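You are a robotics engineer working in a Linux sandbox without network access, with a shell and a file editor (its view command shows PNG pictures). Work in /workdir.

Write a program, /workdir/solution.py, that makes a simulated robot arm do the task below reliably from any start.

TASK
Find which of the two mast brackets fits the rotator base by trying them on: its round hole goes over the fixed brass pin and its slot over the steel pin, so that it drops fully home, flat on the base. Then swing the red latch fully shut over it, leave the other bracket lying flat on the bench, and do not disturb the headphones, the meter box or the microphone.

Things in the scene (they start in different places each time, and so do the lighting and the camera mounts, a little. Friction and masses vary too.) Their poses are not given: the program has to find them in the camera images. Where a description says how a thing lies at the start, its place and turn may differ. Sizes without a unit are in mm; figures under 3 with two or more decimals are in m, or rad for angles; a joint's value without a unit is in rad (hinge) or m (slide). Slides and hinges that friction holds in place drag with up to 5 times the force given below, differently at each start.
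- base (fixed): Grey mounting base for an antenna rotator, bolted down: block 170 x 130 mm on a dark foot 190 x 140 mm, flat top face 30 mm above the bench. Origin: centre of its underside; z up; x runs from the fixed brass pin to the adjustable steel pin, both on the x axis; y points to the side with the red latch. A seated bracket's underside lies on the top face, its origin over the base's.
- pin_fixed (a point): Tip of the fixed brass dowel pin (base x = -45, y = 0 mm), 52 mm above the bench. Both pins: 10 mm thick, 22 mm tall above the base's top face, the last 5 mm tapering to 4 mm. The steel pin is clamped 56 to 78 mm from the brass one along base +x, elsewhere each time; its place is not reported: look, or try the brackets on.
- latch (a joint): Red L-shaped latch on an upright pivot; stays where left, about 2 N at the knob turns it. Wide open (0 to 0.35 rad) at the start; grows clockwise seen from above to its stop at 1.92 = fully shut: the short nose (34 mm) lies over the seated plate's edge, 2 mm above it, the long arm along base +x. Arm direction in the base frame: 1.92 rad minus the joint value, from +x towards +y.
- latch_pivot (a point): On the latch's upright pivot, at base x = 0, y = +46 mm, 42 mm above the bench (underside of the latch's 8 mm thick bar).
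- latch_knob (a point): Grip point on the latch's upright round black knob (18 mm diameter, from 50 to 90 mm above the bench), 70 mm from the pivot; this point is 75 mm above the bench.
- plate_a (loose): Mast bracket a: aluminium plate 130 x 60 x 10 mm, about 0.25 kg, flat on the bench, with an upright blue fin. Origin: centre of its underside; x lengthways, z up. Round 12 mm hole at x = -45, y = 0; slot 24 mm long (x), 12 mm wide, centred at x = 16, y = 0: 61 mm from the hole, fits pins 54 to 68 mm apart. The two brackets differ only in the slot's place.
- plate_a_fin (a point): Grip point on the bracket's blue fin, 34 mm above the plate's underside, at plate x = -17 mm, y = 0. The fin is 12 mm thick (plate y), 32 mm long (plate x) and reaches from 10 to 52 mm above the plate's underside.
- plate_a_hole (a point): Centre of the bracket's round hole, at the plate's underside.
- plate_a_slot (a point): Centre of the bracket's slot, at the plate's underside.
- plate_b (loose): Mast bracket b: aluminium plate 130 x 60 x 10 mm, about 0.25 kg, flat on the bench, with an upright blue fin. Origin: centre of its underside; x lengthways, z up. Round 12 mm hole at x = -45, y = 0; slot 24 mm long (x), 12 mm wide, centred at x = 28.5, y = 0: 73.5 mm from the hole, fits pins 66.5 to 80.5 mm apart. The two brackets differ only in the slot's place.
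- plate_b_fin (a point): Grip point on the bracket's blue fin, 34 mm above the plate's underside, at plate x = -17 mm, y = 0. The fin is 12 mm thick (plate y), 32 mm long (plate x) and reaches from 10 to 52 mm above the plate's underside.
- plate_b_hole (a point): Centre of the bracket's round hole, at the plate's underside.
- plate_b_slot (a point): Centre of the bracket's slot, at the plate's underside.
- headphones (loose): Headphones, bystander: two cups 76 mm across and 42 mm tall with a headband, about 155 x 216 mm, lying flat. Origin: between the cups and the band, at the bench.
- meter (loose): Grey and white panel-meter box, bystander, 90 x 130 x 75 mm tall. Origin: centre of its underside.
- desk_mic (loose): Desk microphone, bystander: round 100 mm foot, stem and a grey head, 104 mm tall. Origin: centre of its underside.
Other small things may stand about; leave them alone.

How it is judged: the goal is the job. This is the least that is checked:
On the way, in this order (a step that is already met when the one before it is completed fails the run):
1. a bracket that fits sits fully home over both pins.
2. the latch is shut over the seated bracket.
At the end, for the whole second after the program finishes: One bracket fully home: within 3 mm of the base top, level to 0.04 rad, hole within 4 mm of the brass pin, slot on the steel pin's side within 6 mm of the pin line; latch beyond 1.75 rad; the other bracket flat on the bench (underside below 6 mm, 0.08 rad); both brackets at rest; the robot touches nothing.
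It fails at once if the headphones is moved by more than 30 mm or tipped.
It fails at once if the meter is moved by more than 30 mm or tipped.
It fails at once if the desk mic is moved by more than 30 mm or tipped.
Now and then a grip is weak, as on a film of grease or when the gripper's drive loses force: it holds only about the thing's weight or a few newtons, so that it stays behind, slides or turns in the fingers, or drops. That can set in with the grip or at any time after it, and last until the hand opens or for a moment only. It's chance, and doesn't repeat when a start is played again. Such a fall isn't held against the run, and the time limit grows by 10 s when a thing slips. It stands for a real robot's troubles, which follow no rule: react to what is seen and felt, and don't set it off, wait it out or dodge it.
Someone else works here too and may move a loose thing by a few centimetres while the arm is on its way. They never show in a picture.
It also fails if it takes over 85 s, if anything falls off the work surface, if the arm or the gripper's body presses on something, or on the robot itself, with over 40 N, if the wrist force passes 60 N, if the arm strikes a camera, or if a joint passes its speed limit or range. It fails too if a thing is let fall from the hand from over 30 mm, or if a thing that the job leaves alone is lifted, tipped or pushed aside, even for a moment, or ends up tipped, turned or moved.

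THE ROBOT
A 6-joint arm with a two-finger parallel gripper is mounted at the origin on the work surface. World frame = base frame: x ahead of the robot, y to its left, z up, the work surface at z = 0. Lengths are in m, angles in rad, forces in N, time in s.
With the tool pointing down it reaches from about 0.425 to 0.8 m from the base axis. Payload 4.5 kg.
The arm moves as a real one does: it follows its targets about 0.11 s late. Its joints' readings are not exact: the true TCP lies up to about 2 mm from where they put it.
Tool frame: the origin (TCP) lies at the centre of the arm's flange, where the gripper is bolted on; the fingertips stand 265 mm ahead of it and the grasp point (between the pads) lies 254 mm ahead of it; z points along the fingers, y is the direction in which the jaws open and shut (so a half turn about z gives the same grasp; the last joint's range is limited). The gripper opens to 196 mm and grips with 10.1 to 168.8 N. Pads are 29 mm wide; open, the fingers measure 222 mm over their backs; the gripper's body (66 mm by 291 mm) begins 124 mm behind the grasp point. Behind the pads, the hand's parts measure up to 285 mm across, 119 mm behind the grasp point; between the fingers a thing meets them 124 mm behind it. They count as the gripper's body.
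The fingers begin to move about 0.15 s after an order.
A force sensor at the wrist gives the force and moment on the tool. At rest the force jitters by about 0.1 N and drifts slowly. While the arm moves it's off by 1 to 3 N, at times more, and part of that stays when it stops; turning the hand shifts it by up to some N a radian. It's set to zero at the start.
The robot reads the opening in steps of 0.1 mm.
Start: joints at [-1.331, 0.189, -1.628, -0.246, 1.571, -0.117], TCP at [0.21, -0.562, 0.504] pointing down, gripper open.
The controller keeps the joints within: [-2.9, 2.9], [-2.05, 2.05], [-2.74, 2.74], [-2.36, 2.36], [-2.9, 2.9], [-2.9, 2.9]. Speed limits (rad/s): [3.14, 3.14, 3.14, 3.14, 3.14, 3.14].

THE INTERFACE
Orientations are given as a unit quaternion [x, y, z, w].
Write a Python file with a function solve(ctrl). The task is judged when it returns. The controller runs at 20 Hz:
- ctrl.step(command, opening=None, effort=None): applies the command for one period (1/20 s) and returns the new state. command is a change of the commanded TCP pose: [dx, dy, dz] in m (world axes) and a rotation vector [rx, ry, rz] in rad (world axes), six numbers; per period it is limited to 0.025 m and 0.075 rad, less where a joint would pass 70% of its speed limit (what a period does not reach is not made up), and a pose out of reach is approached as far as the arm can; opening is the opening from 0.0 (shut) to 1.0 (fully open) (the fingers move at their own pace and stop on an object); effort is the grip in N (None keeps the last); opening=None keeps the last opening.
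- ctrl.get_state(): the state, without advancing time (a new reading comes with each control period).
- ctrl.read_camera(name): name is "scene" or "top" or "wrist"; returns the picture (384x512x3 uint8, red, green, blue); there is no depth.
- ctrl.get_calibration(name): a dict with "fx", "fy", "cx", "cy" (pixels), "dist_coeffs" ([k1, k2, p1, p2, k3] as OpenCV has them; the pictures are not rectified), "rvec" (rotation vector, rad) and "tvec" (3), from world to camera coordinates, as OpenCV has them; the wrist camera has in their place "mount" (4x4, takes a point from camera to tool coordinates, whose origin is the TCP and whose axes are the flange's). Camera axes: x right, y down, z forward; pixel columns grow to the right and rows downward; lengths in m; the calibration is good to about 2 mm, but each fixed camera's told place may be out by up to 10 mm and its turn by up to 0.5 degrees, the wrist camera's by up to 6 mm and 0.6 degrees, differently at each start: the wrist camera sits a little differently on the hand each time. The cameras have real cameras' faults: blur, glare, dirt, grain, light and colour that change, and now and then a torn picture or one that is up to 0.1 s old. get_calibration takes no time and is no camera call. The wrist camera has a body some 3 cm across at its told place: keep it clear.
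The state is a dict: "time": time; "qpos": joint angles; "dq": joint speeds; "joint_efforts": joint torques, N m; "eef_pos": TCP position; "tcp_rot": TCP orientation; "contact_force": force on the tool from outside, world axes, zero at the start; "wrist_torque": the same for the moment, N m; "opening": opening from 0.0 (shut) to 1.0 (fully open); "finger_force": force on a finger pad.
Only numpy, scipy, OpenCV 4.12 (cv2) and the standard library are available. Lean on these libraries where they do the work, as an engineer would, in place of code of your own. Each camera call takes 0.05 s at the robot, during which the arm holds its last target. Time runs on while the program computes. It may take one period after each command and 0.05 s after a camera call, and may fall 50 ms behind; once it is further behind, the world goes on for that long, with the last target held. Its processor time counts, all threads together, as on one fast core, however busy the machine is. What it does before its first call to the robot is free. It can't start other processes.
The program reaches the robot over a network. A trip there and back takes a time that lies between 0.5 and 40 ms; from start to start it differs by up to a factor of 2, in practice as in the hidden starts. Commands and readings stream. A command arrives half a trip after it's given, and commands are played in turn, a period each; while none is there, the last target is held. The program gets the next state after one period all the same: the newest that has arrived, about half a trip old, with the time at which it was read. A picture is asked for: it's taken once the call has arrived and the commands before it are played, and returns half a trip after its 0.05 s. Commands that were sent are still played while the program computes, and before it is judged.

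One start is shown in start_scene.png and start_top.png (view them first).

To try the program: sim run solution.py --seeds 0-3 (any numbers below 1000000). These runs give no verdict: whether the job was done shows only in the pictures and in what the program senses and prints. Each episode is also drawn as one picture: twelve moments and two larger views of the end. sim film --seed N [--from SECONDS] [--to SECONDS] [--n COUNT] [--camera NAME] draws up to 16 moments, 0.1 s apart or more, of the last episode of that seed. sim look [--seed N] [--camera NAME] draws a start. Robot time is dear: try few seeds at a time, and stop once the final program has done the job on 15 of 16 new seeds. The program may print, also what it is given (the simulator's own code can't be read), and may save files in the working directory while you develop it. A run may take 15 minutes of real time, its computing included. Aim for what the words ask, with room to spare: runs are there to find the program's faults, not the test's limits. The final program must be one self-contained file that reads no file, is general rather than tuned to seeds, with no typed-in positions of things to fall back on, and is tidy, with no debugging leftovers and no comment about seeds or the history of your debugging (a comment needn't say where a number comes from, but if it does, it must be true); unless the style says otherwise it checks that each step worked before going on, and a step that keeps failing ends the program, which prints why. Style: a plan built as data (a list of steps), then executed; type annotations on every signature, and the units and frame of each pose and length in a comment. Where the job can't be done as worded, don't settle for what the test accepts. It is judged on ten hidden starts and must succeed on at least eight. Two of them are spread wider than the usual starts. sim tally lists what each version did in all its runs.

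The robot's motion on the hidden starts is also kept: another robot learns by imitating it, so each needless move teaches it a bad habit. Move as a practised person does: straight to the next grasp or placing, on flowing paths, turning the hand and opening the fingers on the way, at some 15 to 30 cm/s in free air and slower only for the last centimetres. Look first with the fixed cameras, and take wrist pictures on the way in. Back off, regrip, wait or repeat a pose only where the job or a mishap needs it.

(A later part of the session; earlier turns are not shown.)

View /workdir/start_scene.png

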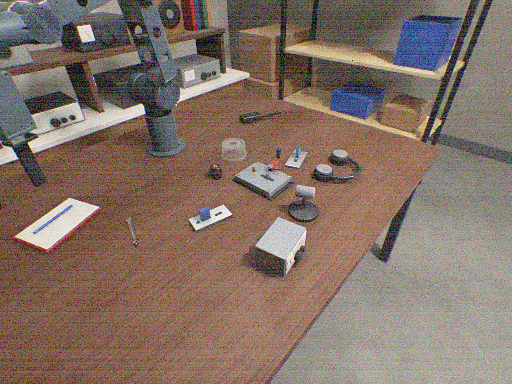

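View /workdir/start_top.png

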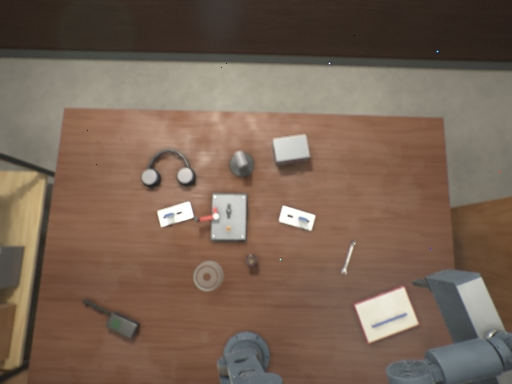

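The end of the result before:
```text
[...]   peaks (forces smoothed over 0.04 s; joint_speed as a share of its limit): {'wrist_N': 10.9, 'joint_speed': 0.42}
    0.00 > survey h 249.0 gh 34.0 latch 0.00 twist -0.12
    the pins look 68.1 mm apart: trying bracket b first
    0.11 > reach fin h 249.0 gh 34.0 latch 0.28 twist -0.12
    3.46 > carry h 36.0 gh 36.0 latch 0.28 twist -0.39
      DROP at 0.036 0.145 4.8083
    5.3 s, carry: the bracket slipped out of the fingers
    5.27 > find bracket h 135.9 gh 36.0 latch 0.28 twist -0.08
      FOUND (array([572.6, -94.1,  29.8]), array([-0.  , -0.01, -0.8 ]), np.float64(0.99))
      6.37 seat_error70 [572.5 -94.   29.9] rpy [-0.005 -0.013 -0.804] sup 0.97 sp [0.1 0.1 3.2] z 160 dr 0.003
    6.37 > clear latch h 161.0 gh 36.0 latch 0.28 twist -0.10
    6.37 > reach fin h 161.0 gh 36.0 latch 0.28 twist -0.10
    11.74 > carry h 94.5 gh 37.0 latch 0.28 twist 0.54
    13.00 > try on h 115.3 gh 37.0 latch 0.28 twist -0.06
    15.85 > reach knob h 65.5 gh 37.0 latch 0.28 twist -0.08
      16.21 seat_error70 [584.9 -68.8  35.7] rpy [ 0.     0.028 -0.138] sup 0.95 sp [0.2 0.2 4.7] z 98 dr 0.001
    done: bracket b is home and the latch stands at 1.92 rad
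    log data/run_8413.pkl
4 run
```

```bash
cd /workdir && wc -l solution.py && sed -n 1,420p solution.py
```

```bash
cd /workdir && sed -n 420,800p solution.py
```

```bash
cd /workdir && sed -n '800,$p' solution.py
```

```text
1130 solution.py
"""Seat the mast bracket that fits on the rotator base, then shut the latch over it.

The fixed cameras find the parts and tell which bracket to try first. The wrist camera corrects each
approach and measures the held bracket against the base. Touch decides whether the bracket goes home;
one that does not is put back and the other is tried.

Lengths are in m, angles in rad, forces in N, times in s. A "frame" or "pose" is a 4x4 transform.
"""
from __future__ import annotations

from collections import deque
from dataclasses import dataclass, field
from functools import cached_property
from typing import Any, Callable, Sequence

import cv2
import numpy as np
from scipy.ndimage import gaussian_filter1d
from scipy.spatial.transform import Rotation

Array = np.ndarray

# ---------------------------------------------------------------- the parts
# Base frame, m
BASE_SIZE = (0.170, 0.130)
BASE_TOP = 0.030
PIN_TIP = 0.052
BRASS_X = -0.045
PIN_GAPS = np.arange(0.056, 0.0781, 0.001)  # possible distances between the pins
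TRACK = (-0.007, 0.051, 0.006)  # dark track of the steel pin: x from, x to, half width
CLAMP_HALF = 0.010  # half width of the dark square under the steel pin
PIVOT = np.array([0.0, 0.046, 0.0])
# Latch frame (origin on the bench under the pivot, x along the long arm), m
LATCH_TOP = 0.050
KNOB = np.array([0.070, 0.0, 0.075])
# Latch joint, rad
LATCH_OPEN = 0.2
LATCH_CLEAR = 0.55  # up to here the nose is out of a bracket's way
LATCH_SHUT = 1.80  # a reading beyond this counts as at the stop
LATCH_STOP = 1.92
# Plate frame, m
PLATE_SIZE = (0.130, 0.060)
PLATE_TOP = 0.010
HOLE_X = -0.045
SLOT_X = {"a": 0.016, "b": 0.0285}
OTHER = {"a": "b", "b": "a"}
FIN = np.array([-0.017, 0.0, 0.034])
FIN_SIZE = (0.032, 0.012)
FIN_TOP = 0.052
GAP_SPLIT = 0.06725  # middle of the pin distances that both brackets take; a fits below, b above
# Tool frame, m
GRASP_DEPTH = 0.254
FINGERTIP_DEPTH = 0.265
SENSOR_DEPTH = -0.018  # the point about which the wrist's moment is read
STROKE = 0.196


# ---------------------------------------------------------------- geometry
TURN_RADIUS = 0.06  # m per rad: how a turn is weighed against a shift


def pose(xyz: Sequence[float], yaw: float = 0.0) -> Array:
    """Transform from a shift (m) and a turn about z (rad)."""
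    c, s = np.cos(yaw), np.sin(yaw)
    return np.array([[c, -s, 0, xyz[0]], [s, c, 0, xyz[1]], [0, 0, 1, xyz[2]], [0, 0, 0, 1.0]])


def rigid(rotation: Rotation, xyz: Sequence[float] = (0, 0, 0)) -> Array:
    """Transform from a rotation and a shift (m)."""
    out = pose(xyz)
    out[:3, :3] = rotation.as_matrix()
    return out


def apply(frame: Array, points: Array) -> Array:
    """Points (m) taken from `frame` to its parent frame."""
    return np.asarray(points) @ frame[:3, :3].T + frame[:3, 3]


def yaw_of(frame: Array) -> float:
    """Heading of a frame's x axis in its parent frame, rad."""
    return float(np.arctan2(frame[1, 0], frame[0, 0]))


def tilt_of(frame: Array) -> float:
    """Angle between a frame's z axis and its parent's, rad."""
    return float(np.arccos(np.clip(frame[2, 2], -1, 1)))


def levelled(frame: Array, z: float = 0.0) -> Array:
    """The frame, set level at the height `z` (m) in its parent frame."""
    return pose([frame[0, 3], frame[1, 3], z], yaw_of(frame))


def separation(one: Array, other: Array) -> float:
    """Horizontal distance between two world poses, a turn counted in, m."""
    change = np.linalg.inv(one) @ other
    return float(np.hypot(*change[:2, 3]) + TURN_RADIUS * abs(yaw_of(change)))


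def wrap(angle: float) -> float:
    """The same angle in -pi..pi, rad."""
    return (angle + np.pi) % (2 * np.pi) - np.pi


def box(x: Sequence[float], y: Sequence[float], z: Sequence[float]) -> Array:
    """Corners (m) of an axis-aligned box, or of a rectangle if z has one value."""
    return np.array([[a, b, c] for a in x for b in y for c in z])


def disc(x: float, radius: float, z: Sequence[float]) -> Array:
    """Rim points (m) of an upright cylinder that stands on the x axis."""
    turn = np.linspace(0, 2 * np.pi, 12, endpoint=False)
    return np.array([[x + radius * np.cos(a), radius * np.sin(a), c] for a in turn for c in z])


def rim(x_centre: float, size: Sequence[float], z: float, sign: float = 1.0) -> Array:
    """Edge samples of a level rectangle on the x axis: rows of point (m) and unit normal, which
    points to the darker side: outwards for sign 1, inwards for sign -1."""
    rows = []
    for axis in (0, 1):
        count = round(size[axis] / 0.008)
        for u in np.linspace(-size[axis] / 2, size[axis] / 2, 2 * count + 1)[1::2]:
            for side in (-1, 1):
                v = side * size[1 - axis] / 2
                rows.append([x_centre + u, v, z, 0, sign * side, 0] if axis == 0
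                            else [x_centre + v, u, z, sign * side, 0, 0])
    return np.array(rows, float)


def latch_frame(base: Array, angle: float) -> Array:
    """World pose (m) of the latch at a joint value (rad), given the base's world pose."""
    return base @ pose(PIVOT, LATCH_STOP - angle)


@dataclass(frozen=True)
class Face:
    """A part's bright rectangular top face, in the part's frame, m."""
    size: tuple[float, float]
    top: float
    edges: Array


BASE_FACE = Face(BASE_SIZE, BASE_TOP, rim(0, BASE_SIZE, BASE_TOP))
PLATE_FACE = Face(PLATE_SIZE, PLATE_TOP, rim(0, PLATE_SIZE, PLATE_TOP))
PLATE_BODY = box((-0.065, 0.065), (-0.030, 0.030), (0, PLATE_TOP))  # plate frame, m
# Outline and slot of each bracket, plate frame, m
PLATE_EDGES = {kind: np.r_[PLATE_FACE.edges, rim(x, (0.024, 0.012), PLATE_TOP, -1)] for kind, x in SLOT_X.items()}
# The same with the top of the fin, and the whole fin, plate frame, m
BRACKET_EDGES = {kind: np.r_[edges, rim(FIN[0], FIN_SIZE, FIN_TOP)] for kind, edges in PLATE_EDGES.items()}
FIN_BODY = box((FIN[0] - FIN_SIZE[0] / 2, FIN[0] + FIN_SIZE[0] / 2), (-FIN_SIZE[1] / 2, FIN_SIZE[1] / 2),
               (PLATE_TOP, FIN_TOP))
# Middle of a bracket's far edge, the part seen best when it is held; from the grip point, plate axes, m
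FAR_END = np.array([PLATE_SIZE[0] / 2, 0, PLATE_TOP]) - FIN
HALF_TURN = pose([0, 0, 0], np.pi)


# ---------------------------------------------------------------- pictures
class View:
    """An undistorted picture and the world pose (m) of the camera that took it."""

    def __init__(self, picture: Array, calibration: dict[str, Any], camera: Array) -> None:
        self.matrix = np.array([[calibration["fx"], 0, calibration["cx"]],
                                [0, calibration["fy"], calibration["cy"]], [0, 0, 1]])
        self.to_camera = np.linalg.inv(camera)
        self.rgb = cv2.undistort(picture, self.matrix, np.asarray(calibration["dist_coeffs"])).astype(np.float32)
        self.metal = self.rgb[..., 2] - 0.4 * self.rgb[..., 0]  # high on bare metal, low on wood and in shadow
        self.clear = np.zeros_like(self.metal)  # 0 where the hand or its load is in the way
        self.clear[4:-4, 4:-4] = 1

    @cached_property
    def blueness(self) -> Array:
        """1 on the fins' blue, 0 on grey and on wood."""
        red, blue = self.rgb[..., 0], self.rgb[..., 2]
        return np.clip(4 * (blue - red) / (blue + red + 20), 0, 1)

    def projection(self, frame: Array) -> Array:
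        """3x4 matrix from points in `frame` (world pose, m) to pixels."""
        return self.matrix @ (self.to_camera @ frame)[:3]

    def pixels(self, frame: Array, points: Array) -> Array:
        """Where points (m) in `frame` (world pose) appear."""
        matrix = self.projection(frame)
        image = points @ matrix[:, :3].T + matrix[:, 3]
        return image[..., :2] / image[..., 2:]

    def pixel_size(self, frame: Array) -> float:
        """Width of a pixel at the origin of `frame` (world pose), m."""
        return float((self.to_camera @ frame)[2, 3] / self.matrix[0, 0])

    def homography(self, frame: Array, half: Sequence[float], cell: float) -> tuple[Array, tuple[int, int]]:
        """Map from a grid (half extents and cell, m) on the xy plane of `frame` to pixels, and the grid's size."""
        nx, ny = round(half[0] / cell), round(half[1] / cell)
        grid = np.array([[cell, 0, -nx * cell], [0, cell, -ny * cell], [0, 0, 0], [0, 0, 1]])
        return self.projection(frame) @ grid, (2 * nx + 1, 2 * ny + 1)

    def overhead(self, layer: Array, frame: Array, half: Sequence[float], cell: float) -> Array:
        """A layer of the picture, resampled on a grid (half extents and cell, m) on the xy plane of `frame`."""
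        matrix, size = self.homography(frame, half, cell)
        return cv2.warpPerspective(layer, matrix, size, flags=cv2.INTER_LINEAR | cv2.WARP_INVERSE_MAP)

    def hide(self, frame: Array, corners: Array, margin: int) -> None:
        """Mark a convex body (corners in `frame`, m; margin in pixels) as being in the way."""
        hull = cv2.convexHull(np.round(self.pixels(frame, corners)).astype(np.int32))
        cv2.fillConvexPoly(self.clear, hull, 0.0)
        cv2.polylines(self.clear, [hull], True, 0.0, 2 * margin)


def sample(layer: Array, pixels: Array) -> Array:
    """A layer's values at a two-dimensional array of pixel positions."""
    return cv2.remap(layer, pixels.astype(np.float32), None, cv2.INTER_LINEAR)


def search_face(view: View, face: Face, around: Array, reach: float, turns: Array, cell: float,
                count: int = 1, signed: bool = True) -> list[tuple[float, Array]]:
    """Scores (up to 1) and world poses of the best matches of a level face within `reach` (m) of the
    world pose `around`, tried at `turns` (rad) from it on a grid of `cell` (m). Unless `signed`, the
    face may as well be darker than what it lies on."""
    centre, pixel = around[:3, 3], view.pixel_size(around)
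    hx, hy, n = round(face.size[0] / 2 / cell), round(face.size[1] / 2 / cell), round(reach / cell)
    half = ((n + hx + 2) * cell, (n + hy + 2) * cell)
    smooth = cv2.GaussianBlur(view.metal, (0, 0), max(0.6, 0.7 * cell / pixel))
    insets = np.arange(round(max(0.006, 3 * pixel) / cell), round(max(0.013, 3 * pixel) / cell) + 1)
    found = []
    for yaw in yaw_of(around) + turns:
        plane = pose(centre + [0, 0, face.top], yaw)
        patch = view.overhead(smooth, plane, half, cell)
        clear = cv2.erode(view.overhead(view.clear, plane, half, cell), None)
        gx, gy = cv2.Sobel(patch, -1, 1, 0, scale=1 / 8), cv2.Sobel(patch, -1, 0, 1, scale=1 / 8)
        gain = clear / (cv2.magnitude(gx, gy) + 4.0)
        sides = []
        for slope, kernel, (ux, uy) in ((gx, (1, 2 * hy - 1), (1, 0)), (gy, (2 * hx - 1, 1), (0, 1))):
            seen = cv2.blur(clear, kernel)
            rise = cv2.blur(slope * gain, kernel) / np.maximum(seen, 0.5)
            for sign in (1, -1):
                x, y = hx + 2 - sign * ux * hx, hy + 2 - sign * uy * hy
                cuts = [np.s_[y + k * uy:y + k * uy + 2 * n + 1, x + k * ux:x + k * ux + 2 * n + 1]
                        for k in (0, *(sign * insets))]
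                hidden = np.maximum(1 - 2 * seen[cuts[0]], 0)
                # A second step just inside the first shows that the first is a foot's or a shadow's.
                inner = np.max([sign * rise[cut] for cut in cuts[1:]], axis=0)
                step = sign * rise[cuts[0]] - np.maximum(inner - 0.35, 0) if signed else np.abs(rise[cuts[0]])
                sides.append(step + 0.3 * hidden)
        score = 0.7 * np.mean(sides, axis=0) + 0.3 * np.min(sides, axis=0)
        for _ in range(count):
            _, best, _, (x, y) = cv2.minMaxLoc(score)
            found.append((best, pose(centre, yaw) @ pose([(x - n) * cell, (y - n) * cell, 0])))
            cv2.circle(score, (x, y), 2 * hy, -1.0, -1)
    return best_apart(found, 0.9 * face.size[1], count)


def best_apart(found: list[tuple[float, Array]], distance: float, count: int) -> list[tuple[float, Array]]:
    """The `count` best-scored world poses that lie more than `distance` (m) from each other."""
    kept: list[tuple[float, Array]] = []
    for score, place in sorted(found, key=lambda item: -item[0]):
        if len(kept) < count and all(np.linalg.norm(place[:2, 3] - other[:2, 3]) > distance for _, other in kept):
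            kept.append((score, place))
    return kept


@dataclass
class Fit:
    """A model's edges fitted to a picture."""
    frame: Array  # world pose, m
    support: float  # share of the visible edge samples that agree with it
    spread: Array  # standard deviations in its own frame: x, y, z (m), roll, pitch, yaw (rad)

    def pins_down(self, within: float, support: float = 0.55) -> bool:
        """Whether enough edges agree to give x and y to `within` (m)."""
        return self.support >= support and bool(max(self.spread[:2]) < within)


# Prior deviations of a fit, in the model's frame: x, y, z (m), roll, pitch, yaw (rad)
LYING_FLAT = (0.006, 0.006, 0.010, 1e-4, 1e-4, 0.06)
LYING_ANYHOW = (0.010, 0.010, 0.020, 0.25, 0.25, 0.1)
JUST_GRIPPED = (0.006, 0.004, 0.003, 1e-4, 1e-4, 0.015)
IN_THE_JAWS = (0.006, 0.004, 0.005, 1e-4, 0.10, 0.015)


def fit_edges(view: View, edges: Array, guess: Array, prior: Sequence[float],
              reaches: Sequence[float] = (4, 3, 2), signed: bool = True) -> Fit:
    """Fit edge samples to the picture, starting from the world pose `guess` (m) and looking `reaches`
    pixels to either side, in turn. Unless `signed`, either side of an edge may be the darker one."""
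    points, normals, rows = edges[:, :3], edges[:, 3:], np.arange(len(edges))
    stretch = points[:, None] + np.cross(normals, [0, 0, 1])[:, None] * np.linspace(-0.003, 0.003, 5)[:, None]
    motions = np.stack([np.broadcast_to(axis, points.shape) for axis in np.eye(3)]
                       + [np.cross(axis, points) for axis in np.eye(3)], axis=1)
    stiffness = np.diag(1 / np.square(np.r_[prior, 0.9]))  # the last unknown is the bloom of bright faces, pixels
    state, frame = np.zeros(7), guess
    for reach in reaches:
        centre, strip = view.pixels(frame, points), view.pixels(frame, stretch)
        along = strip[:, -1] - strip[:, 0]
        normal = along[:, ::-1] * [1, -1] / np.linalg.norm(along, axis=1, keepdims=True)
        normal *= np.sign(np.sum(normal * (view.pixels(frame, points + 1e-3 * normals) - centre), axis=1))[:, None]
        offsets = np.arange(-reach - 2, reach + 2.1, 0.5)
        grid = (strip[:, :, None] + normal[:, None, None] * offsets[:, None]).reshape(len(points), -1, 2)
        visible = sample(view.clear, grid).min(axis=1) > 0.99
        profile = sample(view.metal if signed else view.rgb, grid).reshape(len(points), 5, len(offsets), -1)
        falls = -2 * gaussian_filter1d(profile.mean(axis=1), 1.4, axis=1, order=1, mode="nearest")
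        fall = falls[..., 0] if signed else 0.4 * np.linalg.norm(falls, axis=2)
        peak = 4 + np.argmax((fall * np.exp(-0.5 * (offsets / (1.2 * reach)) ** 2))[:, 4:-4], axis=1)
        before, at, after = (fall[rows, peak + k] for k in (-1, 0, 1))
        bend = before - 2 * at + after
        shift = offsets[peak] + np.clip(0.25 * (before - after) / np.minimum(bend, -1e-6), -0.5, 0.5)
        strength = np.clip((at - 1.0) / 5.0, 0, 1) * visible * (bend < 0)
        flow = (view.pixels(frame, points[:, None] + 1e-4 * motions) - centre[:, None]) / 1e-4
        jacobian = np.c_[np.einsum("nkd,nd->nk", flow, normal), np.sign(falls[rows, peak].sum(axis=1))]
        target = shift + jacobian[:, :6] @ state[:6]
        for scale in np.geomspace(reach, 0.7, 6):
            weight = strength / (1 + ((target - jacobian @ state) / scale) ** 2) ** 2 / 0.6 ** 2
            information = jacobian.T @ (jacobian * weight[:, None]) + stiffness
            state = np.linalg.solve(information, jacobian.T @ (weight * target))
        frame = guess @ rigid(Rotation.from_rotvec(state[3:6]), state[:3])
    agree = (strength > 0.2) & (np.abs(target - jacobian @ state) < 0.9)
    return Fit(frame, agree.sum() / max(visible.sum(), 16), np.sqrt(np.diag(np.linalg.inv(information)))[:6])


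def track(view: View, face: Face, around: Array, reach: float, turn: float) -> Fit:
    """Fit of a level face that lies within `reach` (m) and `turn` (rad) of the world pose `around`."""
    turns = np.linspace(-turn, turn, 2 * int(np.ceil(turn * face.size[0] / 0.011)) + 1)
    cell = max(0.002, reach / 22, view.pixel_size(around))
    return fit_edges(view, face.edges, search_face(view, face, around, reach, turns, cell)[0][1], LYING_FLAT)


def track_base(view: View, around: Array) -> Fit:
    """Fit of the base near the world pose `around` (m). If its far end has a second edge just inside
    the one that was found, the first was the foot's."""
    fit = track(view, BASE_FACE, around, 0.025, 0.05)
    inner = fit_edges(view, BASE_FACE.edges, fit.frame @ pose([-0.006, 0, 0]), LYING_FLAT, (2.5, 2))
    return inner if inner.pins_down(0.001, max(0.55, fit.support - 0.08)) else fit


def marking_misfits(view: View, frame: Array, top: float, half: Sequence[float],
                    drawings: Sequence[Sequence[Sequence[Array]]]) -> Array:
    """How badly each drawing explains a face (height `top` and half extents in `frame`, m); 0 is best.
    A drawing is a list of paints, a paint a list of convex bodies; later paints cover earlier ones.
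    Each paint's colour is fitted, and must be darker in red than the face."""
    cell = max(0.001, view.pixel_size(frame) / 3)
    plane = frame @ pose([0, 0, top])
    matrix, size = view.homography(plane, half, cell)
    seen = view.overhead(view.clear, plane, half, cell).ravel() > 0.99
    if seen.mean() < 0.5:
        return np.zeros(len(drawings))
    colours = view.overhead(view.rgb, plane, half, cell).reshape(-1, 3)[seen]
    ramps = np.indices(size[::-1]).reshape(2, -1).T[seen] / size[0]
    to_grid, blur = np.linalg.inv(matrix), view.pixel_size(frame) / cell
    errors = []
    for drawing in drawings:
        canvas = np.zeros((size[1] * 3, size[0] * 3), np.uint8)
        for index, paint in enumerate(drawing, 1):
            for body in paint:
                corners = cv2.perspectiveTransform(view.pixels(frame, body)[None], to_grid)[0]
                hull = cv2.convexHull(np.round((3 * corners + 1) * 16).astype(np.int32))
                cv2.fillConvexPoly(canvas, hull, index, shift=4)
        masks = [cv2.GaussianBlur(cv2.resize(np.float32(canvas == index), size, interpolation=cv2.INTER_AREA),
                                  (0, 0), blur).ravel()[seen] for index in range(1, len(drawing) + 1)]
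        design = np.column_stack([np.ones(len(ramps)), ramps] + masks)
        design[:, 3:] *= np.linalg.lstsq(design, colours[:, 0])[0][3:] < 0
        errors.append(np.mean((colours - design @ np.linalg.lstsq(design, colours)[0]) ** 2) + 4.0)
    return np.log(errors / np.min(errors))


def plate_misfits(view: View, plate: Array) -> Array:
    """Misfits of a bracket at a world pose (m): [as posed, turned by half a turn] x [a, b]."""
    drawings = []
    for turn in (np.eye(4), HALF_TURN):
        for x in SLOT_X.values():
            holes = [box((x - 0.012, x + 0.012), (-0.006, 0.006), [PLATE_TOP]), disc(HOLE_X, 0.006, [PLATE_TOP])]
            paints = [holes, [FIN_BODY], [FIN_BODY[FIN_BODY[:, 2] == FIN_TOP]]]
            drawings.append([[apply(turn, body) for body in paint] for paint in paints])
    return marking_misfits(view, plate, PLATE_TOP, (0.057, 0.020), drawings).reshape(2, 2)


def gap_misfits(view: View, base: Array) -> Array:
    """Misfit of each of PIN_GAPS, given the base's world pose (m)."""
    middle, half = np.mean(TRACK[:2]), (TRACK[1] - TRACK[0]) / 2
    drawings = [[[box((-half, half), (-TRACK[2], TRACK[2]), [BASE_TOP])],
                 [box((x - CLAMP_HALF, x + CLAMP_HALF), (-CLAMP_HALF, CLAMP_HALF), [BASE_TOP])],
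                 [np.r_[disc(x, 0.005, (BASE_TOP, PIN_TIP - 0.005)), disc(x, 0.002, [PIN_TIP])]]]
                for x in BRASS_X + PIN_GAPS - middle]
    return marking_misfits(view, base @ pose([middle, 0, 0]), BASE_TOP, (0.038, 0.020), drawings)


def find_latch(view: View, base: Array) -> tuple[float, float]:
    """The latch's joint value (rad) and how much redder than its surroundings it looks (grey levels),
    given the base's world pose (m)."""
    red = view.rgb[..., 0] - 1.6 * view.rgb[..., 1] + 0.6 * view.rgb[..., 2]
    across = np.array([-12, -9, -5, 0, 5, 9, 12]) / 1000
    points = np.array([[[x, y, LATCH_TOP] for y in across] for x in np.linspace(0.014, 0.056, 12)]
                      + [[[x, -y, LATCH_TOP] for x in across] for y in np.linspace(0.014, 0.031, 6)])
    angles = np.arange(-0.1, LATCH_STOP + 0.15, 0.02)
    grid = np.concatenate([view.pixels(latch_frame(base, angle), points) for angle in angles])
    seen = (sample(view.clear, grid).min(axis=1) > 0.99).reshape(len(angles), -1)
    contrast = (sample(red, grid) @ np.array([-3, -3, 4, 4, 4, -3, -3]) / 12).reshape(len(angles), -1)
    scores = gaussian_filter1d((contrast * seen).sum(axis=1) / np.maximum(seen.sum(axis=1), 9), 1.5)
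    return float(np.clip(angles[np.argmax(scores)], 0, LATCH_STOP)), float(scores.max())


# ---------------------------------------------------------------- the arm
PERIOD = 0.05  # s
ARM_REACH = (0.40, 0.78)  # m from the arm's axis
TRAVEL_SPEED = 0.28  # m/s
TURN_SPEED = 1.4  # rad/s
LIFT_SPEED = 0.22  # m/s
RAMP = 0.35  # s from rest to full speed
TWIST_LIMIT = 2.87  # rad, of the last joint
FUNNEL = 0.045  # m from the goal, within which the hand leaves its cruising height
FEEL_SPEED = 0.013  # m/s, where something hard may be met
GIVE = np.array([0.0010, 0.0010, 0.0003])  # m/s per N, world axes: how readily the hand yields to a force
BUMP = 14.0  # N: more than this in free air is a collision


class Mishap(Exception):
    """A step did not work; `resume` names the step of the plan that puts it right, if not the usual one."""

    def __init__(self, reason: str, resume: str | None = None) -> None:
        super().__init__(reason)
        self.resume = resume
```

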